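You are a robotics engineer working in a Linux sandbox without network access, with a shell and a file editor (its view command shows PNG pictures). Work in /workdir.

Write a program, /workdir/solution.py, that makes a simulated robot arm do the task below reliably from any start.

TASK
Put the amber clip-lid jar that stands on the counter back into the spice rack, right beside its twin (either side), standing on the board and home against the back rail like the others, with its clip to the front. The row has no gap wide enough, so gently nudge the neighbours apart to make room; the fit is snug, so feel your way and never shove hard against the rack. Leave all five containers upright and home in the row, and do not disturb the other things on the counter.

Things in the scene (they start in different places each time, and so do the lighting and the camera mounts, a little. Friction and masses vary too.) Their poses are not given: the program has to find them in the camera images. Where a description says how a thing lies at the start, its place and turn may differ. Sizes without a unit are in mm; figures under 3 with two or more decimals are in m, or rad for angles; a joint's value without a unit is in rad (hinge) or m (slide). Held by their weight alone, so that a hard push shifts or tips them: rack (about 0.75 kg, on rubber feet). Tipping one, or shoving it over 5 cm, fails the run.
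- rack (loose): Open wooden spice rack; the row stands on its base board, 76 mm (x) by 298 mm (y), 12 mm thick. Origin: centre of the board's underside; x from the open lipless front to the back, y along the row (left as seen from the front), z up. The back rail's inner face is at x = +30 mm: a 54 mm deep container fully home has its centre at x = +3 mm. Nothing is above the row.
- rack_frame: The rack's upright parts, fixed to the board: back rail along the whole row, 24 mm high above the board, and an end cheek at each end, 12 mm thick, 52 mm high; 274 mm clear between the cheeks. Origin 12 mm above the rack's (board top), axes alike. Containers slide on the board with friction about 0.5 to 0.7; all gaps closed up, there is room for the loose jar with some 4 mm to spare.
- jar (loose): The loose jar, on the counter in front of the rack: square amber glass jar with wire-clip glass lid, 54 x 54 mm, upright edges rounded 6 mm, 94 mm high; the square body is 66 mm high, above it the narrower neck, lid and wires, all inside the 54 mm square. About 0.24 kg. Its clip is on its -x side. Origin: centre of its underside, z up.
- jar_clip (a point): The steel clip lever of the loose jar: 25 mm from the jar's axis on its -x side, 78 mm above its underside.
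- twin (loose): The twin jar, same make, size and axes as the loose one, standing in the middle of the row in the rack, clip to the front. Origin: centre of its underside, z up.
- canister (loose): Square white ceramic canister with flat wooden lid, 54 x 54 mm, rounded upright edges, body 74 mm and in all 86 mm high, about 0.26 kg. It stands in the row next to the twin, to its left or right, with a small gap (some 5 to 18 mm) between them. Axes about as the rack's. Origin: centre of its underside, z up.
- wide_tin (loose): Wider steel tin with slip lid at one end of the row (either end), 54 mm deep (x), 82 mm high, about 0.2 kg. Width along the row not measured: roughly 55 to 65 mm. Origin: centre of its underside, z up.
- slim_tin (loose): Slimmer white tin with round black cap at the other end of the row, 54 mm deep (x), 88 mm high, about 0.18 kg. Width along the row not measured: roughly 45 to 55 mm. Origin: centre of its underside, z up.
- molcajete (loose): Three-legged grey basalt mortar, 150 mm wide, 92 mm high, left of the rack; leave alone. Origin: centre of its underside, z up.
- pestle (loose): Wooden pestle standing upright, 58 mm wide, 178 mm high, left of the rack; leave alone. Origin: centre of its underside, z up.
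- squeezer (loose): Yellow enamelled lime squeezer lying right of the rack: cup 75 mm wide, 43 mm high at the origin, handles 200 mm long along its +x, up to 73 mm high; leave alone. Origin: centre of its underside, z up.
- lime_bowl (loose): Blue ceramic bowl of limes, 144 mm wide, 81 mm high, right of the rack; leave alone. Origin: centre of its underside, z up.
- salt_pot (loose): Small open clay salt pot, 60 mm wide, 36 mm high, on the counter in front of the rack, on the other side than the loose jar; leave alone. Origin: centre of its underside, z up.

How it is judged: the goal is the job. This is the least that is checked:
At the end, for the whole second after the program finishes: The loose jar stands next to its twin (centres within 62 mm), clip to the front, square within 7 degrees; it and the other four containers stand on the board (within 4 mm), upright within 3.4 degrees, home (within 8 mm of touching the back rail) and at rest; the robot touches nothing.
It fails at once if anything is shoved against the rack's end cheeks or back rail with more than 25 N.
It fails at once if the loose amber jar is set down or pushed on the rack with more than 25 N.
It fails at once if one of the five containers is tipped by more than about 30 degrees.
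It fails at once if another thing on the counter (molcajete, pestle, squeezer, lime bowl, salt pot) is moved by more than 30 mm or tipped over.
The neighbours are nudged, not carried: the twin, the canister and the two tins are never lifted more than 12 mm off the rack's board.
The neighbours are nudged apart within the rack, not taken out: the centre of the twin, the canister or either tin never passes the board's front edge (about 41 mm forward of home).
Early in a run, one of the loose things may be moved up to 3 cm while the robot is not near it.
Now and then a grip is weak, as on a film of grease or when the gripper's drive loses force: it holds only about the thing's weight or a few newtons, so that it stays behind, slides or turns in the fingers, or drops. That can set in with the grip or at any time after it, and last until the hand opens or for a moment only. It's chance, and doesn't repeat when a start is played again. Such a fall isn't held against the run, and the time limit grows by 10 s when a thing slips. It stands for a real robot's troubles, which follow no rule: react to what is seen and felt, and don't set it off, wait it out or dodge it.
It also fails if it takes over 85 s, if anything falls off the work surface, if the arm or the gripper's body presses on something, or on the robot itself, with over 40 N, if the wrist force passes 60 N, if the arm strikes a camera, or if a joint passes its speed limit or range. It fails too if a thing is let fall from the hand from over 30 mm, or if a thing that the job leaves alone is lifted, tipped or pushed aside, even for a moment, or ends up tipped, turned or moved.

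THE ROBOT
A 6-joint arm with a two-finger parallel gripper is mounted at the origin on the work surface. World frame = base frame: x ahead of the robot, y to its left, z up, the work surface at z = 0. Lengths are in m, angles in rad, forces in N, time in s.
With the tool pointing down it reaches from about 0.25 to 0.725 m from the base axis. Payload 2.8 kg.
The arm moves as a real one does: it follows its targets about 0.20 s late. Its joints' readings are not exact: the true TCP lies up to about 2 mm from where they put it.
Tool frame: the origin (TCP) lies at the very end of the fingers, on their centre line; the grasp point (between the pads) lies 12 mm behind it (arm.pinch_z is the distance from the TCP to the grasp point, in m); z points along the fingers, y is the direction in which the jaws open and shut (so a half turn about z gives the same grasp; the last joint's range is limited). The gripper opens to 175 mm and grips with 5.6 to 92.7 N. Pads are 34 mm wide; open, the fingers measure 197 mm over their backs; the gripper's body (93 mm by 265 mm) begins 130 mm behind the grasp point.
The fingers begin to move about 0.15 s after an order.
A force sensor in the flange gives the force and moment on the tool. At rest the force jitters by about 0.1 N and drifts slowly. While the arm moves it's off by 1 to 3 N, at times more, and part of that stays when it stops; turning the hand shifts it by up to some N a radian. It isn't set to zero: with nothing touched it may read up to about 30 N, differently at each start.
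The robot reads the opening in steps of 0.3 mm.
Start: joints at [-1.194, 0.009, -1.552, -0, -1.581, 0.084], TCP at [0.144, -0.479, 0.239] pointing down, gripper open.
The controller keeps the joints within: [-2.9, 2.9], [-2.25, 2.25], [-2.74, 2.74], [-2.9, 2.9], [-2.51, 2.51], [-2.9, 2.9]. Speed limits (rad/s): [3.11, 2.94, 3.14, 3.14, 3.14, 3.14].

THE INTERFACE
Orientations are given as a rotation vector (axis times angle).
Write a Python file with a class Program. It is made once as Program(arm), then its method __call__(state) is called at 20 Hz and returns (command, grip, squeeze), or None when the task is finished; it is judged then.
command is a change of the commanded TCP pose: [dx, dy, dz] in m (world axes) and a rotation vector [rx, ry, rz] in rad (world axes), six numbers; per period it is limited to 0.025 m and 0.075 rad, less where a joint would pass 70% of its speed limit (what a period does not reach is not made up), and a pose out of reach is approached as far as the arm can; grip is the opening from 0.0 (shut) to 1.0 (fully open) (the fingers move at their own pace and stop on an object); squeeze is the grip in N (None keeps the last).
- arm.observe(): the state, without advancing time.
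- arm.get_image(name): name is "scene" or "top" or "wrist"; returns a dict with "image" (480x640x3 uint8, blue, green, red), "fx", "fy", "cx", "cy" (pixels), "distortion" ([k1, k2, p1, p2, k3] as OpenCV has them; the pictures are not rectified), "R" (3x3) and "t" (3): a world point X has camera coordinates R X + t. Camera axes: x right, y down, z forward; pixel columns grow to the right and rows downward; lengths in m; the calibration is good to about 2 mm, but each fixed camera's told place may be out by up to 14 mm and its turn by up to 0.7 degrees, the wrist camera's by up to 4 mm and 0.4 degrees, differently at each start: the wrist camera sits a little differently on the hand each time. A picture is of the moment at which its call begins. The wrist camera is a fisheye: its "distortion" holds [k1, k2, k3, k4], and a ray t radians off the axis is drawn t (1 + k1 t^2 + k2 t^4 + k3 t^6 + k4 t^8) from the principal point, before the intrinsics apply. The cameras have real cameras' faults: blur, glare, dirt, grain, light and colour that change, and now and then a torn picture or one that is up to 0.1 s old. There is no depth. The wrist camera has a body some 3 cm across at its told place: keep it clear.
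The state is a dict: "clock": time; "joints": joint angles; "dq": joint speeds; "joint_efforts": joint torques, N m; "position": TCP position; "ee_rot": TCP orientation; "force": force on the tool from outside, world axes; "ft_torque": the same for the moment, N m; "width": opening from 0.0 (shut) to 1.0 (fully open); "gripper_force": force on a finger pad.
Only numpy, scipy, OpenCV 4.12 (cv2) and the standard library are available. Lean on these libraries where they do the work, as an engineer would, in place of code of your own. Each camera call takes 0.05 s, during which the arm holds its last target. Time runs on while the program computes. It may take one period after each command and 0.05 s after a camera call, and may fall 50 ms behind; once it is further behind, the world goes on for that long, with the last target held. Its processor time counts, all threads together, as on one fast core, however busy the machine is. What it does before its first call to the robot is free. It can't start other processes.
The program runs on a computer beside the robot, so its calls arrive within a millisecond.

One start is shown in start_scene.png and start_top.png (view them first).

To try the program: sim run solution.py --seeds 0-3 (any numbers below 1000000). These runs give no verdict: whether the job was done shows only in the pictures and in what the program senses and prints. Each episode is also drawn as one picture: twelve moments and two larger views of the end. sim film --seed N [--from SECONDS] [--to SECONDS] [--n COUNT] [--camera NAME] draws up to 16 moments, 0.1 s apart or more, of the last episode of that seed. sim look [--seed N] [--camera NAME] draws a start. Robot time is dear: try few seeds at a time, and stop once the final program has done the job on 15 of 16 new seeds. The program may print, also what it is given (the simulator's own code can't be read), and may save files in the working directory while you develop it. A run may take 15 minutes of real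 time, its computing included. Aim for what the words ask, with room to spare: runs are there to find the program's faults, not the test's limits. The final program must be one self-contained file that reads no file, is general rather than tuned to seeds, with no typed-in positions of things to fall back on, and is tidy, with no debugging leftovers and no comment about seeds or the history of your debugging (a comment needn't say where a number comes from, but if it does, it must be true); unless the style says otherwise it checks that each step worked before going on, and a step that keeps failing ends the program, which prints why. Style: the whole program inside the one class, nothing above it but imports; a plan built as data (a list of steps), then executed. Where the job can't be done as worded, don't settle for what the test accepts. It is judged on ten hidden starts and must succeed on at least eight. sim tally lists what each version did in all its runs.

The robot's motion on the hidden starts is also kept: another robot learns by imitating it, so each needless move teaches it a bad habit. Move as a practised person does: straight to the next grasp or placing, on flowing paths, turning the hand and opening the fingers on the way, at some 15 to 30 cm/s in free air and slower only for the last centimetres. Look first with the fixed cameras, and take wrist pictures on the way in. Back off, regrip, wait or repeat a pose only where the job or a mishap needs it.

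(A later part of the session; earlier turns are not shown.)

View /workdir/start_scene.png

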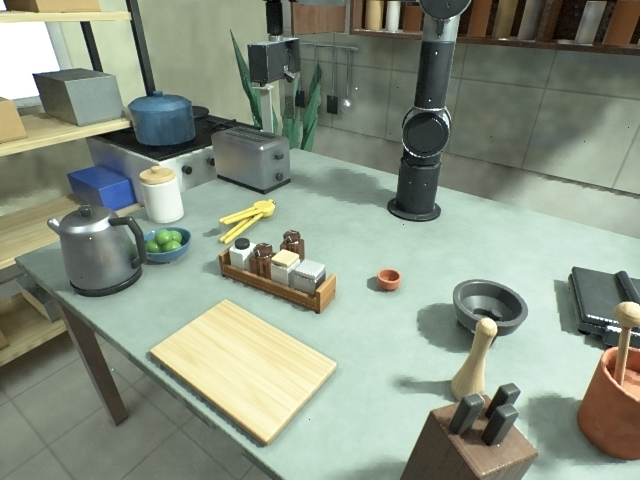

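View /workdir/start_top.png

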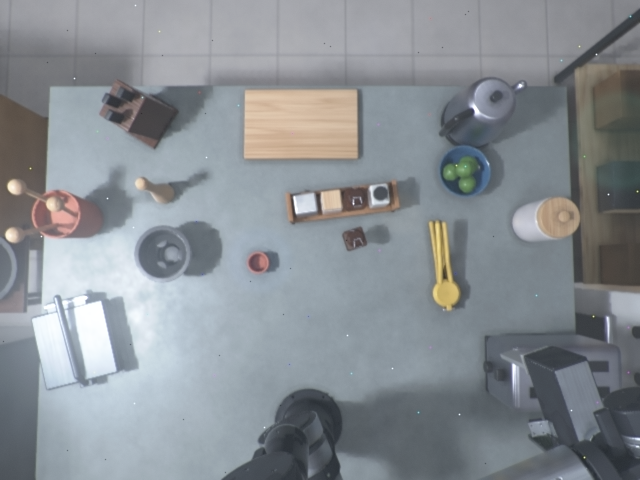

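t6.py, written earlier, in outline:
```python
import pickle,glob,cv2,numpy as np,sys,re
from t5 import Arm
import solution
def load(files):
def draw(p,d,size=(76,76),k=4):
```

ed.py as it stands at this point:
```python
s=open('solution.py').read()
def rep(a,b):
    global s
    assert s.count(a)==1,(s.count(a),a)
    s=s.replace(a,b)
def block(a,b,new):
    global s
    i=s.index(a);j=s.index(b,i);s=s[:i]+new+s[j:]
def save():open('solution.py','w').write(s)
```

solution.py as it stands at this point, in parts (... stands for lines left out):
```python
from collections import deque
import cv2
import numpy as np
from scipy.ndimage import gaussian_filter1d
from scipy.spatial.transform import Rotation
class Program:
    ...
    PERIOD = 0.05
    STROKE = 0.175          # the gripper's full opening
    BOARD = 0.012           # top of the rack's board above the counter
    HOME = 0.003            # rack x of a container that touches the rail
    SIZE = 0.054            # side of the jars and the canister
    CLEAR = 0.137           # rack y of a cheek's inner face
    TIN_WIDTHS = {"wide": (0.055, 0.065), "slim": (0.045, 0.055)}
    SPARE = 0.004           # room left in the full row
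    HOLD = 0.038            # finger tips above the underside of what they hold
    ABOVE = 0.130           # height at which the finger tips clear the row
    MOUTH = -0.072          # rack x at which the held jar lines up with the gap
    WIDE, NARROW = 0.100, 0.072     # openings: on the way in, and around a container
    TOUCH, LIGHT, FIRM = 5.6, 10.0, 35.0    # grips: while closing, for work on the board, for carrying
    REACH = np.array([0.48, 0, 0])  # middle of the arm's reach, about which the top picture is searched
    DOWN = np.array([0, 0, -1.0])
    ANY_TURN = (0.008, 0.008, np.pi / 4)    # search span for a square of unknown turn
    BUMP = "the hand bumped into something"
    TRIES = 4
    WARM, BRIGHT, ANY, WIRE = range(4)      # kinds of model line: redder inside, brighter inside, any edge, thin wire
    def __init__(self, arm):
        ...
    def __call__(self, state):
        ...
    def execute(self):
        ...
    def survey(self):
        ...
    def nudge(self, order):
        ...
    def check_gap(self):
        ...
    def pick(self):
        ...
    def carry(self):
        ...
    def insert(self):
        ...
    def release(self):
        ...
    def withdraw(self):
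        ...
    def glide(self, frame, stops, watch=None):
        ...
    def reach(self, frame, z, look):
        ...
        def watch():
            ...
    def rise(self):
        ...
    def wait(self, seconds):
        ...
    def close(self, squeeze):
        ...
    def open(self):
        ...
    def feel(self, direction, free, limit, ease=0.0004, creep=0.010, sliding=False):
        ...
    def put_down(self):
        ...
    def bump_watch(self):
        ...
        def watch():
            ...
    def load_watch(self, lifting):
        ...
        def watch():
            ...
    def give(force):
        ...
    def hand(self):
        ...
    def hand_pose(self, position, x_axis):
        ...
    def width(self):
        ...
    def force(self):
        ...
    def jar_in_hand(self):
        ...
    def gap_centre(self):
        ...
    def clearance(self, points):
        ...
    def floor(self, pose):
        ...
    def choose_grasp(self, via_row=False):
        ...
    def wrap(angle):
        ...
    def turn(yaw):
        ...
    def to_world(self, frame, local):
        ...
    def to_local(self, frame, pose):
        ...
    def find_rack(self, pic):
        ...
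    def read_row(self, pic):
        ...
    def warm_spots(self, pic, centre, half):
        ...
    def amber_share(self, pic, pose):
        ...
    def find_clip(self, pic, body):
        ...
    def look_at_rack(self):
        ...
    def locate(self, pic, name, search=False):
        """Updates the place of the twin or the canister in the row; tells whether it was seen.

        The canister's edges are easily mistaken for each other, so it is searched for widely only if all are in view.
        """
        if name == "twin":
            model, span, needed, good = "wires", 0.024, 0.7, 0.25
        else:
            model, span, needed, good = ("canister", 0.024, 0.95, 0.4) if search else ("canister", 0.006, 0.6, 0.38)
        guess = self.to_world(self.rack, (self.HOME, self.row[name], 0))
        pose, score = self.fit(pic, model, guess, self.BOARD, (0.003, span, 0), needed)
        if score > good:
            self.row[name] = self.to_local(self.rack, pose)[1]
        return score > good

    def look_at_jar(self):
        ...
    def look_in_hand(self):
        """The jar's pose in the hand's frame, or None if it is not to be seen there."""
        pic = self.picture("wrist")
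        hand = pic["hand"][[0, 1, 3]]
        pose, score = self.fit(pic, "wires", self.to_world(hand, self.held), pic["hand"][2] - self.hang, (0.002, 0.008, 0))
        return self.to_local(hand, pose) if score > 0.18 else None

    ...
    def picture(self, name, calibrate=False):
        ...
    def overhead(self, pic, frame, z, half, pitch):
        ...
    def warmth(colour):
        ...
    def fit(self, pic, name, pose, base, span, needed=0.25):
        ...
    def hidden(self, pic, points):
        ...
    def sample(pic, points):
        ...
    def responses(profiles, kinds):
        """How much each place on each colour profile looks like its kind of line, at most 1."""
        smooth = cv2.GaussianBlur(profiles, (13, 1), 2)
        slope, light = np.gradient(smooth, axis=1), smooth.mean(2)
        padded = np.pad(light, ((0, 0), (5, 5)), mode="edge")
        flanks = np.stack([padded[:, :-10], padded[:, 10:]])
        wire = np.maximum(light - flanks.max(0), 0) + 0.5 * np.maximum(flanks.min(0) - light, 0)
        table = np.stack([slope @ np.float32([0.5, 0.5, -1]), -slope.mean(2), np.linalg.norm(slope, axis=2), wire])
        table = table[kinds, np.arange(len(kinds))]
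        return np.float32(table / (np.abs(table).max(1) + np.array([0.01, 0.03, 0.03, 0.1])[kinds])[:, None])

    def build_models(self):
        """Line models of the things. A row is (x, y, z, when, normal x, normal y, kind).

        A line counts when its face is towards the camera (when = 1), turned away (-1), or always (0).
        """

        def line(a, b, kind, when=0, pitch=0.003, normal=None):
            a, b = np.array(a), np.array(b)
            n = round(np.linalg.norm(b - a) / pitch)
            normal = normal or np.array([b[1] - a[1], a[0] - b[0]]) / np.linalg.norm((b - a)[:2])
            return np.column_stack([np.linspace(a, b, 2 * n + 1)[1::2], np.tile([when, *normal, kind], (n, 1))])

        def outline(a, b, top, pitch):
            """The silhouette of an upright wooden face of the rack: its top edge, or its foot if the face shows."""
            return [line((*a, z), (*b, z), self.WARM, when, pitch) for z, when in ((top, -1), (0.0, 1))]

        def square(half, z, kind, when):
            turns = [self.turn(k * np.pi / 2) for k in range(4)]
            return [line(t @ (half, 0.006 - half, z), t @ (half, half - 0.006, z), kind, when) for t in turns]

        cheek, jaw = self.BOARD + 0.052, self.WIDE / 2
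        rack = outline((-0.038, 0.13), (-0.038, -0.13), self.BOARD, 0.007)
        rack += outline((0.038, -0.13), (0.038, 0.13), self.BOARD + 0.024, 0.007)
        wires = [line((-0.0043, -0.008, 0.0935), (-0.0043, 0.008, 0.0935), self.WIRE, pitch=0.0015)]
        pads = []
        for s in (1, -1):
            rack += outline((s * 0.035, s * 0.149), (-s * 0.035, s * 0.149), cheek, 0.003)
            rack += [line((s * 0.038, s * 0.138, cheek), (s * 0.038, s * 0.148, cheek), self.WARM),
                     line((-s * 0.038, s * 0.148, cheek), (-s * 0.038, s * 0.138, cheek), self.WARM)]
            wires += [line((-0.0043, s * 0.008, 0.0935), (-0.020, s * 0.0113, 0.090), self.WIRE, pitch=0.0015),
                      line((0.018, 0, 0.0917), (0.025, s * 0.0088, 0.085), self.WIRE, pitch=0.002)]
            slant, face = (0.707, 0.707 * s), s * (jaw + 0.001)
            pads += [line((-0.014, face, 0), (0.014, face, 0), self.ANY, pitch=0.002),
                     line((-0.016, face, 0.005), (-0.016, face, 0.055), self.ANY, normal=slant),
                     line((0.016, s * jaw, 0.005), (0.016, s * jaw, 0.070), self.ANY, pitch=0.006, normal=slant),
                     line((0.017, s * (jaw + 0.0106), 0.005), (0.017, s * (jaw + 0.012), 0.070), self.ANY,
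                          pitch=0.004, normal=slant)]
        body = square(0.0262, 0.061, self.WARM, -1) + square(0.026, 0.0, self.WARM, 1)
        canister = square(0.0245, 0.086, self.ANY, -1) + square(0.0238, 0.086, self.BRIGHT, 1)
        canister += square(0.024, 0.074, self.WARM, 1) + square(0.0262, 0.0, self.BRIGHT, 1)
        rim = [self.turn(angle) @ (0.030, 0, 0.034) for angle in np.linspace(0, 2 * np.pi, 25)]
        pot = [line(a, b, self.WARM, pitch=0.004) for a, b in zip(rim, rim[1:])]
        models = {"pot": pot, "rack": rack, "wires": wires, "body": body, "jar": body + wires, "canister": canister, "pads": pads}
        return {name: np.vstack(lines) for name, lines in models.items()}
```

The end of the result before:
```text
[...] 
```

```bash
cd /workdir && cat > ev_w2.py <<'EOF'
import pickle,numpy as np,cv2,solution
np.set_printoptions(precision=2,suppress=True,linewidth=200)
D=pickle.load(open('allfits.pkl','rb'))
def mk(k,c0=0.1):
    class P(solution.Program):
        @staticmethod
        def responses(profiles,kinds):
            smooth = cv2.GaussianBlur(profiles, (13, 1), 2)
            slope = np.gradient(smooth, axis=1)
            def ridge(v):
                padded = np.pad(v, ((0, 0), (5, 5)), mode="edge")
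                return np.maximum(v-np.maximum(padded[:, :-10], padded[:, 10:]),0)
            light=smooth.mean(2)
            wire = ridge(light)+0.5*ridge(-light)+k*ridge(smooth@np.float32([.5,.5,-1]))
            table = np.stack([slope @ np.float32([0.5, 0.5, -1]), -slope.mean(2), np.linalg.norm(slope, axis=2), wire])
            table = table[kinds, np.arange(len(kinds))]
            return np.float32(table / (np.abs(table).max(1) + np.array([0.01, 0.03, 0.03, c0])[kinds])[:, None])
    return P(None)
W=[d for d in D if d['name']=='wires' and d['score']>0.13 and d['base']!=0]
print(len(W))
for k,c0 in((0,.1),(1,.1),(1,.15),(2,.2),(3,.3)):
    p=mk(k,c0);R=[]
    for d in W:
        pic=dict(d['pic'],image=d['pic']['image'].astype('f4'))
        a,s=p.fit(pic,'wires',d['pose'],d['base'],(.002,.008,0))
        w=[p.fit(pic,'wires',p.to_world(d['pose'],o),d['base'],(.002,.008,0))[1] for o in((0,.034,0),(0,-.034,0),(0,0,np.pi),(.01,0,0),(0,0,np.pi/2))]
        R.append([s,*np.abs(p.to_local(d['pose'],a)[:2])*1e3,*w])
    R=np.array(R)
    print(k,c0,'score',np.percentile(R[:,0],[0,1,5,25,50,95]),'dy',np.percentile(R[:,2],[50,95,100]),'wrong',np.percentile(R[:,3:],[50,99,100],axis=0).tolist().__class__ and np.percentile(R[:,3:],[99,100],axis=0).ravel())
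EOF
python3 ev_w2.py
cat > ev_c.py <<'EOF'
import pickle,numpy as np,cv2,solution
np.set_printoptions(precision=2,suppress=True,linewidth=200)
D=pickle.load(open('allfits.pkl','rb'))
p=solution.Program(None)
m=p.models['canister'];p.models['lid']=m[(m[:,3]==1)&(m[:,2]>0.05)]
for d in D:
    if d['name']=='canister' and d['v']<.1 and d['score']>0 and d['pic']['hand'][2]<.06:
        pic=dict(d['pic'],image=d['pic']['image'].astype('f4'))
        o=[]
        for n,sp in(('canister',.003),('lid',0)):
            a,s=p.fit(pic,n,d['pose'],d['base'],(sp,.006,0),.6)
            w=[p.fit(pic,n,p.to_world(d['pose'],(0,dy,0)),d['base'],(sp,.006,0),.6)[1] for dy in(-.016,-.009,.009,.016)]
            o+=['%.2f dy %.1f'%(s,p.to_local(d['pose'],a)[1]*1e3),np.array(w)]
        print(d['f'][-8:-4],'%.1f'%d['t'],'%.2f'%d['score'],'off',p.to_local(d['pic']['hand'][[0,1,3]],d['pose'])[:2]*1e3,*o)
EOF
python3 ev_c.py
```

```text
538
0 0.1 score [0.14 0.17 0.27 0.44 0.51 0.63] dy [0.   1.28 1.92] wrong [0.14 0.16 0.11 0.2  0.15 0.17 0.22 0.14 0.23 0.15]
1 0.1 score [0.36 0.42 0.47 0.58 0.63 0.71] dy [0.  1.6 2. ] wrong [0.15 0.18 0.14 0.23 0.19 0.18 0.23 0.16 0.26 0.23]
1 0.15 score [0.3  0.35 0.4  0.51 0.57 0.65] dy [0.  1.6 2. ] wrong [0.13 0.15 0.12 0.2  0.16 0.16 0.2  0.14 0.23 0.19]
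2 0.2 score [0.28 0.4  0.44 0.53 0.58 0.66] dy [0.32 1.6  2.  ] wrong [0.13 0.14 0.11 0.21 0.17 0.16 0.18 0.16 0.24 0.2 ]
3 0.3 score [0.23 0.38 0.42 0.51 0.55 0.64] dy [0.32 1.6  2.  ] wrong [0.13 0.13 0.1  0.2  0.16 0.15 0.15 0.16 0.22 0.19]
0395 5.1 0.46 off [ 0.52 -2.66] 0.53 dy 0.7 [0.41 0.41 0.34 0.29] 0.48 dy 0.5 [0.57 0.56 0.15 0.1 ]
0395 7.3 0.23 off [-0.27 -1.69] 0.40 dy -0.5 [0.36 0.35 0.25 0.27] 0.38 dy 0.0 [0.15 0.16 0.06 0.18]
/workdir/solution.py:685: RuntimeWarning: Mean of empty slice.
  pixel = np.linalg.norm(pic["eye"] - np.r_[pose[:2], base + model[:, 2].mean()]) / pic["K"][0, 0]
numpy/_core/_methods.py:144: RuntimeWarning: invalid value encountered in scalar divide
  ret = ret.dtype.type(ret / rcount)
Traceback (most recent call last):
  File "/workdir/ev_c.py", line 11, in <module>
    a,s=p.fit(pic,n,d['pose'],d['base'],(sp,.006,0),.6)
        ~~~~~^^^^^^^^^^^^^^^^^^^^^^^^^^^^^^^^^^^^^^^^^^
  File "/workdir/solution.py", line 687, in fit
    scale = np.abs(gain).max(0)
ValueError: zero-size array to reduction operation maximum which has no identity
```

```bash
cd /workdir && sed -i "s/p.models\['lid'\]=m\[(m\[:,3\]==1)&(m\[:,2\]>0.05)\]/p.models['lid']=m[(m[:,2]>0.05)]/; s/('lid',0)/('lid',.003)/" ev_c.py && cat >> ev_c.py <<'EOF'
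import t6
A=[t6.draw(p,d) for d in D if d['name']=='canister' and d['v']<.1 and d['score']>0 and d['pic']['hand'][2]<.06]
t6.sheet(A[::2][:36])
EOF
python3 ev_c.py; head -40 t10.py; head -30 t9.py
```

View /workdir/pics/T.png

```text
0395 5.1 0.46 off [ 0.52 -2.66] 0.53 dy 0.7 [0.41 0.41 0.34 0.29] 0.54 dy 0.3 [0.49 0.49 0.   0.  ]
0395 7.3 0.23 off [-0.27 -1.69] 0.40 dy -0.5 [0.36 0.35 0.25 0.27] 0.49 dy 0.5 [0.43 0.43 0.35 0.  ]
0395 8.7 0.51 off [93.    0.84] 0.73 dy -0.0 [0.38 0.43 0.46 0.42] 0.73 dy -0.0 [0.45 0.45 0.46 0.42]
0395 10.5 0.46 off [110.15   0.89] 0.51 dy -0.0 [0.29 0.42 0.32 0.27] 0.54 dy -0.0 [0.33 0.51 0.38 0.27]
0395 19.4 0.44 off [57.4  -0.55] 0.74 dy -0.3 [0.53 0.67 0.54 0.32] 0.74 dy -0.3 [0.53 0.67 0.54 0.38]
8731 7.4 0.44 off [7.43 4.25] 0.59 dy 0.7 [0.21 0.21 0.2  0.23] 0.59 dy 0.7 [0.28 0.28 0.   0.  ]
8731 9.0 0.40 off [7.64 3.1 ] 0.52 dy 0.7 [0.23 0.23 0.22 0.23] 0.51 dy 0.7 [0.3  0.3  0.26 0.26]
8159 7.2 0.39 off [-0.67 -0.26] 0.49 dy -0.3 [0.3  0.37 0.34 0.34] 0.45 dy -5.3 [0.   0.46 0.42 0.42]
8159 8.8 0.41 off [-0.86 -1.35] 0.47 dy 0.0 [0.23 0.45 0.29 0.36] 0.49 dy -5.0 [0.   0.49 0.35 0.46]
1148 7.0 0.49 off [ 1.83 -2.24] 0.43 dy -6.5 [0.38 0.46 0.29 0.31] 0.41 dy -6.2 [0.46 0.43 0.   0.  ]
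1148 9.4 0.47 off [10.04 -0.45] 0.51 dy 0.0 [0.36 0.36 0.43 0.3 ] 0.52 dy 0.0 [0.43 0.43 0.46 0.39]
3412 3.8 0.42 off [-18.79  -0.78] 0.00 dy 0.0 [0.37 0.28 0.   0.  ] 0.00 dy 0.0 [0. 0. 0. 0.]
3412 9.6 0.29 off [-0.72 -0.22] 0.32 dy -0.3 [0.18 0.17 0.14 0.  ] 0.00 dy -0.3 [0.21 0.2  0.   0.  ]
3412 11.8 0.28 off [ 9.64 -0.4 ] 0.32 dy -0.3 [0.28 0.27 0.37 0.35] 0.44 dy -0.3 [0.34 0.32 0.46 0.46]
3412 12.6 0.26 off [0.2  1.84] 0.30 dy -0.3 [0.22 0.24 0.33 0.  ] 0.00 dy 0.0 [0.26 0.29 0.   0.  ]
3412 13.7 0.27 off [-6.06  0.23] 0.30 dy 0.0 [0.28 0.23 0.25 0.13] 0.41 dy 0.0 [0.35 0.31 0.33 0.  ]
3412 14.3 0.30 off [-0.3   2.86] 0.32 dy 0.0 [0.19 0.22 0.25 0.  ] 0.00 dy 0.0 [0.22 0.28 0.   0.  ]
3412 15.4 0.31 off [-6.54  0.05] 0.34 dy -0.3 [0.27 0.23 0.15 0.16] 0.47 dy -0.3 [0.35 0.3  0.22 0.  ]
4594 6.8 0.55 off [ 0.36 -0.76] 0.58 dy -0.3 [0.35 0.28 0.18 0.  ] 0.62 dy -0.3 [0.42 0.34 0.   0.  ]
4594 8.6 0.53 off [ 0.85 -0.88] 0.57 dy -0.3 [0.36 0.35 0.29 0.27] 0.59 dy -0.3 [0.44 0.44 0.34 0.32]
7023 4.7 0.56 off [0.24 0.31] 0.60 dy -0.3 [0.4  0.4  0.24 0.32] 0.64 dy -0.3 [0.47 0.46 0.31 0.32]
7023 6.9 0.50 off [-0.43 -0.58] 0.53 dy -0.7 [0.27 0.35 0.28 0.28] 0.67 dy -0.7 [0.32 0.43 0.27 0.27]
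7023 8.2 0.44 off [95.9   0.81] 0.45 dy 1.0 [0.26 0.22 0.53 0.4 ] 0.45 dy 0.3 [0.28 0.31 0.53 0.4 ]
7023 9.8 0.55 off [113.11   0.18] 0.56 dy 0.3 [0.26 0.27 0.22 0.21] 0.53 dy 0.3 [0.33 0.34 0.3  0.27]
7023 17.5 0.61 off [54.69 -0.36] 0.61 dy 0.0 [0.48 0.51 0.39 0.29] 0.61 dy 0.0 [0.48 0.51 0.39 0.31]
8127 7.7 0.63 off [-0.23  1.55] 0.63 dy 0.0 [0.32 0.32 0.35 0.  ] 0.00 dy 0.0 [0.42 0.42 0.   0.  ]
8127 9.2 0.60 off [-0.06  1.72] 0.60 dy -0.0 [0.32 0.32 0.35 0.35] 0.62 dy 0.3 [0.41 0.41 0.4  0.4 ]
5462 3.8 0.46 off [-0.71 -0.13] 0.46 dy 0.0 [0.34 0.34 0.32 0.48] 0.66 dy -1.0 [0.42 0.42 0.43 0.  ]
5462 5.6 0.48 off [ 0.21 -1.02] 0.48 dy 0.0 [0.26 0.32 0.32 0.45] 0.61 dy 0.0 [0.31 0.4  0.38 0.  ]
5462 6.8 0.62 off [82.24  0.74] 0.62 dy 0.0 [0.23 0.53 0.41 0.44] 0.62 dy 0.0 [0.28 0.53 0.41 0.44]
5462 8.4 0.40 off [110.08   0.47] 0.40 dy 0.0 [0.29 0.36 0.22 0.21] 0.36 dy -2.7 [0.32 0.36 0.24 0.27]
9555 7.7 0.49 off [-1.44  0.44] 0.49 dy 0.0 [0.4  0.4  0.31 0.37] 0.00 dy -5.3 [0.   0.   0.35 0.43]
9555 9.6 0.50 off [-1.09  1.02] 0.50 dy 0.0 [0.28 0.4  0.25 0.33] 0.46 dy -5.3 [0.37 0.46 0.32 0.39]
2388 7.8 0.67 off [-0.23  0.71] 0.67 dy 0.0 [0.25 0.25 0.31 0.  ] 0.00 dy 0.0 [0.35 0.35 0.   0.  ]
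2388 9.8 0.35 off [ 1.21 -0.54] 0.35 dy -0.0 [0.61 0.54 0.33 0.2 ] 0.36 dy 5.7 [0.61 0.54 0.38 0.  ]
2388 9.8 0.37 off [1.21 0.13] 0.37 dy 0.0 [0.61 0.55 0.35 0.2 ] 0.39 dy 5.7 [0.61 0.55 0.39 0.  ]
2388 12.3 0.70 off [0.32 0.67] 0.70 dy 0.0 [0.29 0.28 0.25 0.  ] 0.00 dy 0.0 [0.42 0.42 0.   0.  ]
2388 13.9 0.64 off [0.38 0.24] 0.64 dy 0.0 [0.28 0.28 0.24 0.  ] 0.63 dy 0.0 [0.38 0.38 0.24 0.  ]
1981 4.2 0.41 off [ 0.44 -1.95] 0.41 dy 0.0 [0.   0.38 0.31 0.25] 0.56 dy 0.0 [0.   0.   0.41 0.3 ]
1981 6.1 0.39 off [ 0.33 -0.92] 0.39 dy 0.0 [0.39 0.3  0.29 0.3 ] 0.50 dy 0.0 [0.34 0.39 0.37 0.36]
1981 7.3 0.57 off [82.56  0.95] 0.56 dy 0.0 [0.53 0.36 0.52 0.29] 0.56 dy 0.0 [0.53 0.36 0.52 0.26]
1981 8.9 0.61 off [113.     0.37] 0.61 dy 0.0 [0.26 0.3  0.38 0.38] 0.58 dy 0.0 [0.3  0.38 0.4  0.41]
1981 18.4 0.63 off [55.7  2.2] 0.63 dy 0.0 [0.28 0.38 0.53 0.45] 0.63 dy 0.0 [0.35 0.38 0.53 0.45]
6385 7.9 0.61 off [0.75 0.62] 0.61 dy 0.0 [0.28 0.27 0.32 0.  ] 0.00 dy 0.0 [0.35 0.36 0.   0.  ]
6385 9.6 0.64 off [ 0.81 -0.03] 0.64 dy 0.0 [0.25 0.3  0.36 0.53] 0.69 dy 0.3 [0.39 0.38 0.48 0.  ]
0520 4.3 0.58 off [-0.08  1.42] 0.58 dy 0.0 [0.4  0.4  0.25 0.  ] 0.00 dy 0.0 [0.45 0.46 0.   0.  ]
0520 6.3 0.47 off [-0.95  1.3 ] 0.47 dy 0.0 [0.27 0.28 0.31 0.  ] 0.59 dy 0.0 [0.32 0.35 0.39 0.  ]
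0520 7.6 0.36 off [94.84  0.15] 0.36 dy 0.0 [0.22 0.26 0.42 0.37] 0.38 dy -0.3 [0.26 0.27 0.42 0.37]
0520 9.2 0.40 off [112.22  -0.32] 0.40 dy 0.0 [0.22 0.26 0.24 0.24] 0.42 dy 0.0 [0.23 0.29 0.29 0.29]
6176 4.2 0.65 off [-0.71  0.57] 0.66 dy 0.0 [0.34 0.32 0.25 0.  ] 0.00 dy 0.0 [0.37 0.33 0.   0.  ]
6176 7.0 0.26 off [-6.25  0.49] 0.44 dy 3.7 [0.2  0.19 0.44 0.16] 0.55 dy 3.7 [0.27 0.23 0.55 0.  ]
6176 7.0 0.29 off [-6.25  0.91] 0.49 dy 3.7 [0.25 0.25 0.49 0.18] 0.62 dy 3.7 [0.32 0.31 0.62 0.  ]
6176 9.6 0.45 off [-0.51 -0.19] 0.45 dy 0.0 [0.21 0.26 0.18 0.22] 0.55 dy 0.0 [0.24 0.31 0.2  0.18]
6176 10.1 0.46 off [-0.51 -0.14] 0.46 dy 0.0 [0.22 0.27 0.16 0.23] 0.56 dy 0.0 [0.26 0.31 0.2  0.17]
6176 11.4 0.39 off [96.56  0.81] 0.39 dy 0.0 [0.25 0.25 0.52 0.35] 0.33 dy -0.7 [0.31 0.31 0.52 0.35]
6176 13.0 0.47 off [116.66  -0.42] 0.47 dy 0.0 [0.24 0.21 0.23 0.19] 0.44 dy -0.3 [0.3  0.25 0.24 0.24]
6176 19.6 0.59 off [55.66  0.42] 0.59 dy 0.0 [0.35 0.45 0.42 0.27] 0.59 dy 0.0 [0.35 0.45 0.42 0.31]
9803 4.2 0.64 off [-1.76 -0.37] 0.64 dy 0.0 [0.35 0.31 0.37 0.32] 0.64 dy 0.7 [0.41 0.41 0.   0.  ]
9803 6.3 0.49 off [-2.42 -0.3 ] 0.49 dy 0.0 [0.27 0.45 0.24 0.25] 0.61 dy 0.2 [0.36 0.53 0.   0.  ]
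9803 7.7 0.43 off [94.96  1.55] 0.43 dy 0.0 [0.24 0.22 0.46 0.37] 0.36 dy 0.0 [0.27 0.28 0.46 0.37]
9803 9.3 0.54 off [116.75   0.66] 0.54 dy 0.0 [0.27 0.29 0.25 0.25] 0.50 dy 0.0 [0.35 0.37 0.27 0.27]
5645 11.3 0.69 off [0.42 0.73] 0.69 dy 0.0 [0.35 0.32 0.44 0.  ] 0.71 dy 0.0 [0.47 0.44 0.   0.  ]
5645 12.9 0.63 off [0.24 0.19] 0.63 dy 0.0 [0.38 0.33 0.4  0.41] 0.65 dy 0.0 [0.48 0.44 0.48 0.48]
5645 22.3 0.72 off [56.87  2.66] 0.72 dy 0.0 [0.29 0.43 0.59 0.55] 0.72 dy 0.0 [0.36 0.43 0.59 0.55]
9110 7.7 0.62 off [-0.88  1.58] 0.62 dy 0.0 [0.31 0.31 0.36 0.  ] 0.00 dy 0.0 [0.41 0.41 0.   0.  ]
9110 9.3 0.61 off [-0.38  1.23] 0.61 dy 0.0 [0.32 0.33 0.36 0.36] 0.62 dy 0.0 [0.41 0.41 0.4  0.4 ]
6850 4.7 0.59 off [0.8  0.36] 0.59 dy 0.0 [0.39 0.39 0.26 0.3 ] 0.64 dy 0.3 [0.45 0.46 0.33 0.33]
6850 6.8 0.52 off [ 0.41 -0.72] 0.52 dy 0.0 [0.27 0.31 0.25 0.3 ] 0.67 dy 0.0 [0.32 0.38 0.3  0.29]
6850 8.2 0.44 off [95.33  0.85] 0.44 dy 0.0 [0.26 0.25 0.52 0.4 ] 0.44 dy 0.0 [0.28 0.31 0.52 0.4 ]
6850 9.8 0.58 off [112.77   0.15] 0.58 dy 0.0 [0.25 0.26 0.22 0.2 ] 0.56 dy -0.3 [0.31 0.34 0.3  0.25]
6850 21.4 0.64 off [55.82 -0.12] 0.64 dy 0.0 [0.46 0.46 0.44 0.26] 0.64 dy 0.0 [0.46 0.46 0.44 0.3 ]
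5551 7.8 0.63 off [ 0.33 -0.02] 0.63 dy 0.0 [0.26 0.28 0.35 0.53] 0.63 dy 0.3 [0.37 0.36 0.47 0.  ]
5551 9.6 0.62 off [0.48 0.  ] 0.62 dy 0.0 [0.27 0.29 0.37 0.53] 0.64 dy 0.3 [0.39 0.37 0.47 0.  ]
6193 6.9 0.56 off [ 1.32 -0.17] 0.56 dy 0.0 [0.3  0.3  0.23 0.  ] 0.60 dy 0.0 [0.37 0.38 0.3  0.  ]
6193 8.7 0.55 off [ 1.47 -0.68] 0.55 dy 0.0 [0.36 0.35 0.2  0.28] 0.59 dy 0.0 [0.44 0.44 0.35 0.35]
6193 21.4 0.53 off [-0.69 -2.45] 0.52 dy 0.0 [0.28 0.27 0.17 0.  ] 0.00 dy 0.0 [0.36 0.36 0.   0.  ]
6193 22.0 0.57 off [-0.48 -0.98] 0.57 dy 0.0 [0.29 0.27 0.19 0.18] 0.62 dy 0.0 [0.35 0.34 0.31 0.29]
0179 7.7 0.54 off [-0.39  1.04] 0.54 dy 0.0 [0.3 0.3 0.  0. ] 0.00 dy 0.0 [0.36 0.36 0.   0.  ]
0179 9.4 0.54 off [-0.37 -0.39] 0.54 dy 0.0 [0.31 0.31 0.29 0.21] 0.59 dy 0.0 [0.37 0.38 0.34 0.  ]
6614 7.8 0.63 off [ 0.33 -0.02] 0.63 dy 0.0 [0.35 0.29 0.36 0.52] 0.64 dy 0.0 [0.4  0.36 0.48 0.  ]
6614 9.3 0.63 off [0.47 0.04] 0.63 dy 0.0 [0.3  0.29 0.36 0.54] 0.65 dy 0.3 [0.39 0.37 0.47 0.  ]
4567 7.8 0.64 off [ 2.33 -0.09] 0.64 dy 0.0 [0.33 0.3  0.32 0.35] 0.63 dy 0.0 [0.41 0.39 0.4  0.37]
4567 9.3 0.62 off [ 2.41 -0.69] 0.62 dy 0.0 [0.35 0.33 0.27 0.34] 0.61 dy 0.0 [0.43 0.43 0.35 0.35]
6706 4.3 0.33 off [0.61 1.21] 0.33 dy 0.0 [0.34 0.34 0.23 0.  ] 0.00 dy 0.0 [0.43 0.43 0.   0.  ]
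6706 6.2 0.37 off [-1.3   1.45] 0.37 dy 0.0 [0.18 0.25 0.09 0.25] 0.46 dy 0.0 [0.23 0.31 0.2  0.  ]
6706 6.2 0.38 off [-1.3   1.87] 0.38 dy 0.0 [0.18 0.25 0.09 0.26] 0.48 dy 0.0 [0.22 0.31 0.2  0.  ]
6706 8.7 0.47 off [-0.33  1.26] 0.47 dy 0.0 [0.25 0.26 0.19 0.  ] 0.00 dy 0.0 [0.31 0.33 0.   0.  ]
6706 9.3 0.41 off [-0.28  1.6 ] 0.41 dy 0.0 [0.21 0.24 0.2  0.24] 0.52 dy 0.0 [0.26 0.3  0.22 0.  ]
import pickle,cv2,numpy as np,glob,time
from solution import Program
np.set_printoptions(precision=0,suppress=True,linewidth=200);U=np.array([1e3,1e3,57.3])
class Arm:
    def __init__(s,d):s.d=d;s.i=0
    def get_image(s,n):s.i+=1;return s.d[n][s.i%len(s.d[n])]
for l in list(open('starts2.txt'))+['x '+f for f in glob.glob('data/start_166[36]????.pkl')]:
    seed,f=l.split()
    d=pickle.load(open(f,'rb'));p=Program(Arm(d));p.state=d['st'];p.cmd=p.hand();t=time.time()
    g=p.survey();next(g)
    try:next(g)
    except StopIteration as e:r=e.value;L=None
    t=time.time()-t;sc=p.picture('scene');q,s=p.fit(sc,'rack',p.rack,0,(.04,.04,.03));sh=(q-p.rack)*[1,1,0]
    print(seed,r,p.to_local(p.rack,p.jar)*U,'shift',(q-p.rack)*U,'%.2f'%s,'amber %.2f'%p.amber_share(sc,p.jar*[1,1,0]+sh),[round(float(p.amber_share(sc,c+sh)),2) for c in p.clutter],'%.2fs'%t)
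import pickle,cv2,numpy as np,time
from t5 import Arm
from solution import Program
np.set_printoptions(precision=1,suppress=True,linewidth=200);U=np.array([1e3,1e3,57.3]);A=[]
for l in open('starts.txt'):
    seed,f=l.split()
    d=pickle.load(open(f,'rb'));p=Program(Arm(d['st'],d['top'],d['wrist'][0]));p.state=d['st'];p.cmd=p.hand()
    F=[];fit=p.fit
    def g(*a,**k):
        r=fit(*a,**k);F.append((a[1],r[1]));return r
    p.fit=g;gen=p.survey();next(gen)
    try:next(gen)
    except StopIteration as e:r=e.value
    print(seed,r,p.rack*U,p.to_local(p.rack,p.jar)*U,'pot',[p.to_local(p.rack,c)[:2]*1e3 for c in p.clutter if np.linalg.norm(p.to_local(p.rack,c)[:2])<.27],' '.join('%s%.0f'%(n[0],s*100) for n,s in F if n!='body'),p.side)
    c=d['top'][0];K=np.array([[c['fx'],0,c['cx']],[0,c['fy'],c['cy']],[0,0,1]])
    pr=lambda X:cv2.projectPoints((np.array(X)@np.array(c['R']).T+c['t'])[None],np.zeros(3),np.zeros(3),K,np.array(c['distortion']))[0].ravel()
    o=(pr([p.rack[0]-.08,(p.rack[1]+p.jar[1]*.6)/1.6,0])-[95,55]).astype(int);k=2.5
    im=cv2.resize(c['image'][o[1]:o[1]+110,o[0]:o[0]+190],None,fx=k,fy=k,interpolation=cv2.INTER_CUBIC)
    q=lambda X:tuple(int(v) for v in (pr(X)-o+.5)*k)
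    cv2.line(im,q([*p.to_world(p.jar,(-.035,0,0))[:2],.09]),q([*p.to_world(p.jar,(-.06,0,0))[:2],.09]),(255,0,0),2)
    for e,(n,t) in p.ends.items():
        cv2.putText(im,n[0],q([*p.to_world(p.rack,(-.075,p.row[n]+.008,0))[:2],.09]),0,.6,(255,0,0),2);cv2.putText(im,t[0],q([*p.to_world(p.rack,(-.075,e*.1+.008,0))[:2],.09]),0,.6,(0,120,0),2)
    cv2.putText(im,seed,(2,14),0,.5,(0,0,255),2);A.append(im)
cv2.imwrite('pics/T.png',np.vstack([np.hstack(A[i:i+4]) for i in range(0,32,4)]))
```

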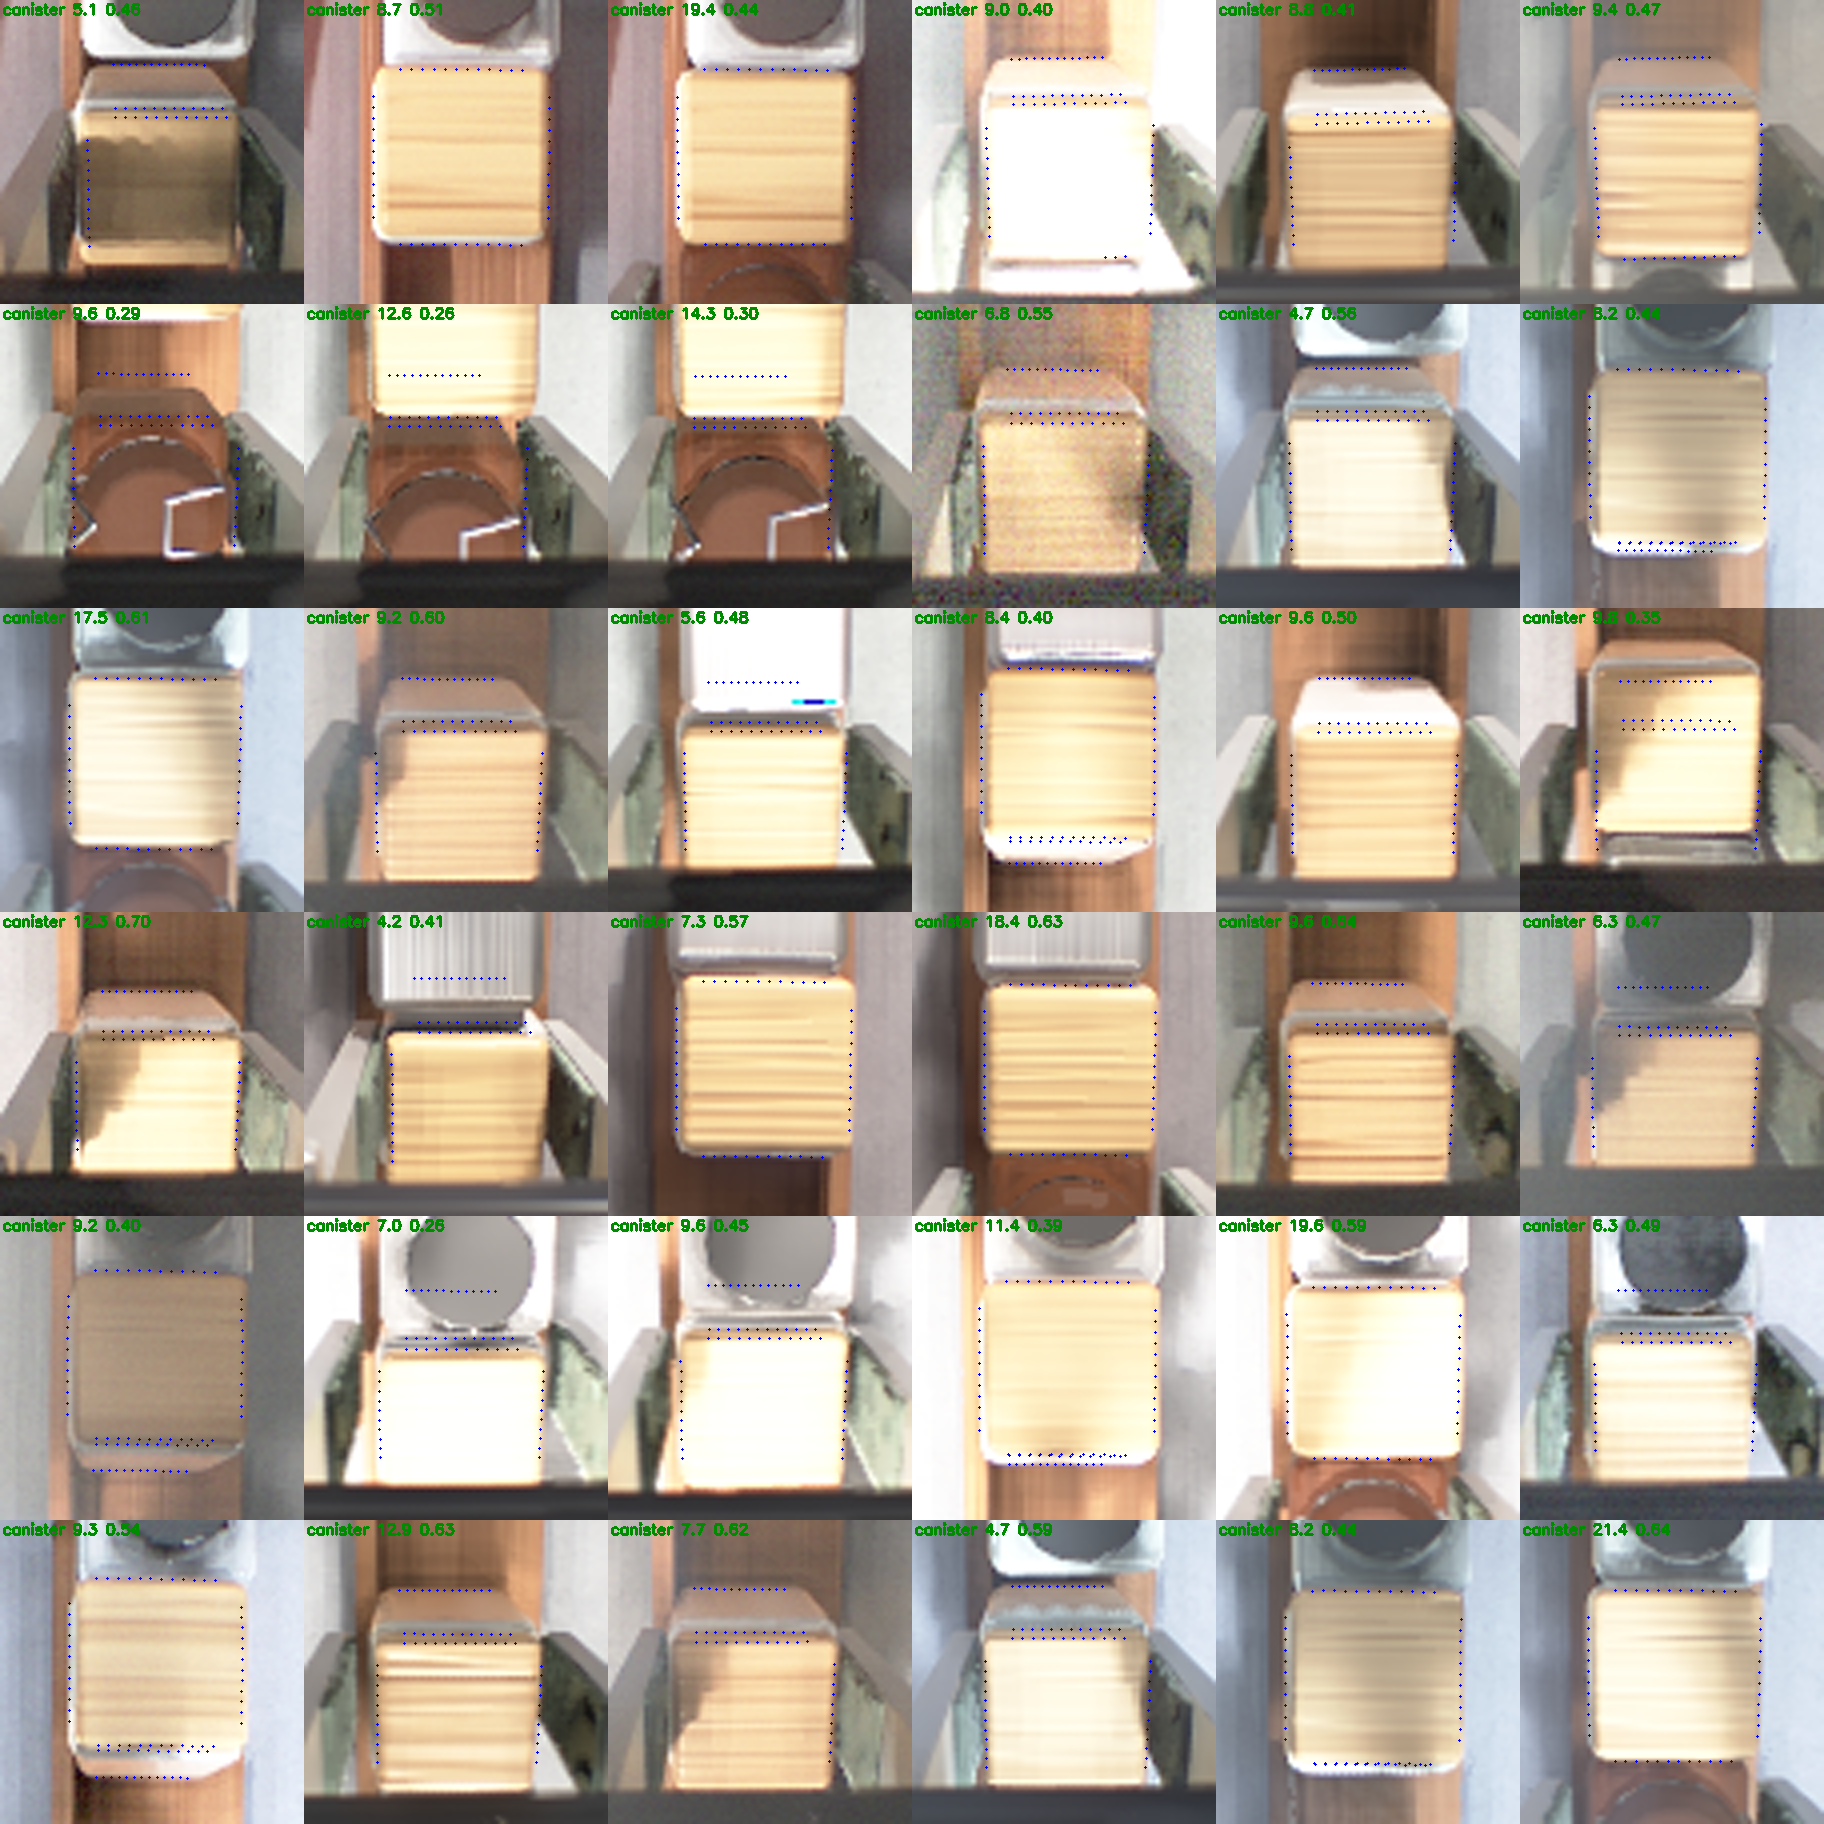

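```bash
cd /workdir && python3 t10.py > s_before.txt; cat > e_final2.py <<'EOF'
from ed import *
rep('''        slope, light = np.gradient(smooth, axis=1), smooth.mean(2)
        padded = np.pad(light, ((0, 0), (5, 5)), mode="edge")
        flanks = np.stack([padded[:, :-10], padded[:, 10:]])
        wire = np.maximum(light - flanks.max(0), 0) + 0.5 * np.maximum(flanks.min(0) - light, 0)
        table = np.stack([slope @ np.float32([0.5, 0.5, -1]), -slope.mean(2), np.linalg.norm(slope, axis=2), wire])
''','''        slope, grey = np.gradient(smooth, axis=1), np.float32([0.5, 0.5, -1])

        def ridge(values):
            padded = np.pad(values, ((0, 0), (5, 5)), mode="edge")
            return np.maximum(values - np.maximum(padded[:, :-10], padded[:, 10:]), 0)

        # Steel wire may be brighter or darker than the amber glass, but it is always greyer.
        wire = ridge(smooth.mean(2)) + 0.5 * ridge(-smooth.mean(2)) + 2 * ridge(smooth @ grey)
        table = np.stack([slope @ grey, -slope.mean(2), np.linalg.norm(slope, axis=2), wire])
''')
rep("np.array([0.01, 0.03, 0.03, 0.1])","np.array([0.01, 0.03, 0.03, 0.2])")
rep('''        else:
            model, span, needed, good = ("canister", 0.024, 0.95, 0.4) if search else ("canister", 0.006, 0.6, 0.38)
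''','''        elif search:
            model, span, needed, good = "canister", 0.024, 0.95, 0.4
        elif self.ends[self.side][0] == name:
            model, span, needed, good = "lid", 0.006, 0.5, 0.4      # the tin hides the canister's foot
        else:
            model, span, needed, good = "canister", 0.006, 0.6, 0.38
''')
rep('''        canister = square(0.0245, 0.086, self.ANY, -1) + square(0.0238, 0.086, self.BRIGHT, 1)
        canister += square(0.024, 0.074, self.WARM, 1) + square(0.0262, 0.0, self.BRIGHT, 1)
''','''        lid = square(0.0245, 0.086, self.ANY, -1) + square(0.0238, 0.086, self.BRIGHT, 1) + square(0.024, 0.074, self.WARM, 1)
        canister = lid + square(0.0262, 0.0, self.BRIGHT, 1)
''')
rep('''"jar": body + wires, "canister": canister, "pads": pads}''','''"jar": body + wires,
                  "lid": lid, "canister": canister, "pads": pads}''')
rep("return self.to_local(hand, pose) if score > 0.18 else None","return self.to_local(hand, pose) if score > 0.22 else None")
save()
EOF
python3 e_final2.py; python3 t10.py > s_after.txt; paste <(cut -c1-34 s_before.txt) <(cut -c1-34 s_after.txt)
cat > ev_s.py <<'EOF'
import pickle,numpy as np,glob
from solution import Program
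np.set_printoptions(precision=2,suppress=True,linewidth=200)
class Arm:
    def __init__(s,d):s.d=d;s.i=0
    def get_image(s,n):s.i+=1;return s.d[n][s.i%len(s.d[n])]
R=[]
for f in sorted(glob.glob('data/start_*.pkl')):
    d=pickle.load(open(f,'rb'))
    if 'scene' not in d:continue
    p=Program(Arm(d));p.state=d['st'];p.cmd=p.hand();F=[];fit=p.fit
    def g(*a,**k):
        r=fit(*a,**k);F.append((a[1],r[0],r[1]));return r
    p.fit=g;gen=p.survey();next(gen)
    try:next(gen)
    except StopIteration as e:r=e.value
    near=[x for x in F if np.linalg.norm(x[1][:2]-p.jar[:2])<.02]
    print(f[-10:],r,np.sort([x[2] for x in near if x[0]=='wires'])[::-1],[(x[0],round(x[2],2)) for x in near if x[0]!='wires'])
EOF
python3 ev_s.py
cat > ev_j.py <<'EOF'
import pickle,numpy as np,solution
np.set_printoptions(precision=2,suppress=True,linewidth=200)
D=pickle.load(open('allfits.pkl','rb'));p=solution.Program(None);R=[]
for d in D:
    if d['name']=='jar':
        pic=dict(d['pic'],image=d['pic']['image'].astype('f4'))
        a,s=p.find_clip(pic,d['pose']);R.append((d['score'],s,*np.abs(p.to_local(d['pose'],a))*(1e3,1e3,57.3)))
R=np.array(R);print(len(R));print(np.percentile(R,[0,5,25,50,95,100],axis=0));print(R[np.argsort(R[:,1])[:8]])
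EOF
python3 ev_j.py
```

```text
111: None [-126.  -76.   55.] shif	111: None [-126.  -76.   55.] shif
123: None [-133.  -41.  -26.] shif	123: None [-133.  -41.  -26.] shif
125: None [-72. 199.  39.] shift [	125: None [-72. 198.  39.] shift [
105: None [-107.  199.  -90.] shif	105: None [-107.  199.  -90.] shif
112: None [  45. -253.   86.] shif	112: None [  45. -253.   86.] shif
130: None [-86. 334. 197.] shift [	130: None [-86. 333. 198.] shift [
132: None [-147.   83.  171.] shif	132: None [-147.   83.  171.] shif
133: None [-180. -176.  112.] shif	133: None [-180. -176.  112.] shif
134: None [-141.  123. -105.] shif	134: None [-141.  123. -105.] shif
135: None [-42. 222. -18.] shift [	135: None [-42. 222. -16.] shift [
136: None [-197.  235.  180.] shif	136: None [-197.  234.  180.] shif
137: None [-297. -210.  153.] shif	137: None [-297. -210.  153.] shif
138: None [-211. -151.  141.] shif	138: None [-211. -152.  141.] shif
139: None [-106.  254.  110.] shif	139: None [-106.  254.  110.] shif
140: None [-116. -168.  171.] shif	140: None [-116. -168.  171.] shif
141: None [-153. -198.  149.] shif	141: None [-153. -198.  149.] shif
x None [-83. 281.  92.] shift [-16	x None [-83. 281.  92.] shift [-16
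x None [-181.  208.   55.] shift [	x None [-181.  207.   56.] shift [
x None [-139. -160.   21.] shift [	x None [-139. -160.   19.] shift [
x None [ -87. -220.   23.] shift [	x None [ -87. -220.   23.] shift [
x None [ -87. -302.   95.] shift [	x None [ -87. -302.   95.] shift [
x None [-55. 208.   4.] shift [ -3	x None [-55. 208.   4.] shift [ -3
x None [-188.  183. -105.] shift [	x None [-188.  183. -105.] shift [
x None [-151.  -89.   70.] shift [	x None [-151.  -89.   70.] shift [
631072.pkl None [0.36 0.06 0.06 0.05] [('body', 0.7), ('jar', 0.53), ('pot', 0.51)]
631768.pkl None [0.32 0.06 0.04 0.04] [('body', 0.62), ('jar', 0.48), ('pot', 0.52)]
631985.pkl None [0.34 0.08 0.07 0.04] [('body', 0.67), ('jar', 0.5), ('pot', 0.58)]
632402.pkl None [0.34 0.06 0.05 0.04] [('body', 0.69), ('jar', 0.53), ('pot', 0.53)]
665788.pkl None [0.38 0.06 0.06 0.05] [('body', 0.6), ('jar', 0.49), ('pot', 0.53)]
666900.pkl None [0.3  0.05 0.04 0.04] [('body', 0.58), ('jar', 0.45), ('pot', 0.5)]
666929.pkl None [0.28 0.06 0.06 0.06] [('body', 0.67), ('jar', 0.5), ('pot', 0.58)]
667154.pkl None [0.44 0.1  0.06 0.04] [('body', 0.6), ('jar', 0.52), ('pot', 0.54)]
927464.pkl None [0.13 0.06 0.05 0.03] [('body', 0.52), ('jar', 0.37), ('pot', 0.58)]
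073369.pkl None [0.38 0.05 0.04 0.02] [('body', 0.54), ('jar', 0.46), ('pot', 0.41)]
174707.pkl None [0.22 0.02 0.02 0.01] [('body', 0.42), ('jar', 0.32), ('pot', 0.34)]
357034.pkl None [0.11 0.04 0.03 0.02] [('body', 0.28), ('jar', 0.22), ('pot', 0.24)]
348368.pkl None [0.4  0.08 0.05 0.05] [('body', 0.71), ('jar', 0.56), ('pot', 0.56)]
454755.pkl None [0.45 0.07 0.06 0.05] [('body', 0.64), ('jar', 0.56), ('pot', 0.5)]
483721.pkl None [0.36 0.05 0.04 0.03] [('body', 0.64), ('jar', 0.51), ('pot', 0.52)]
276895.pkl None [0.44 0.06 0.06 0.04] [('body', 0.69), ('jar', 0.57), ('pot', 0.52)]
326094.pkl None [0.33 0.09 0.07 0.03] [('body', 0.67), ('jar', 0.51), ('pot', 0.5)]
714224.pkl None [0.37 0.04 0.04 0.04] [('body', 0.64), ('jar', 0.51), ('pot', 0.53)]
616376.pkl None [0.38 0.06 0.05 0.04] [('body', 0.61), ('jar', 0.5), ('pot', 0.5)]
147043.pkl None [0.46 0.09 0.07 0.05] [('body', 0.67), ('jar', 0.56), ('pot', 0.48)]
947565.pkl None [0.33 0.12 0.07 0.04] [('body', 0.71), ('jar', 0.51), ('pot', 0.56)]
224254.pkl None [0.28 0.06 0.05 0.03] [('body', 0.67), ('jar', 0.46), ('pot', 0.54)]
760601.pkl None [0.41 0.07 0.05 0.04] [('body', 0.72), ('jar', 0.58), ('pot', 0.53)]
165652.pkl None [0.31 0.08 0.07 0.06] [('body', 0.59), ('jar', 0.51), ('pot', 0.52)]
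148
[[  0.     0.     0.     0.     0.  ]
 [  0.23   0.     0.     0.     0.  ]
 [  0.46   0.45   0.     0.     0.  ]
 [  0.56   0.57   0.     0.     0.  ]
 [  0.68   0.71   1.     1.54 180.01]
 [  0.7    0.72   2.4    4.68 270.51]]
[[0.4  0.   0.   0.   0.  ]
 [0.42 0.   0.   0.   0.  ]
 [0.58 0.   0.   0.   0.  ]
 [0.42 0.   0.   0.   0.  ]
 [0.18 0.   0.   0.   0.  ]
 [0.57 0.   0.   0.   0.  ]
 [0.48 0.   0.   0.   0.  ]
 [0.57 0.   0.   0.   0.  ]]
```

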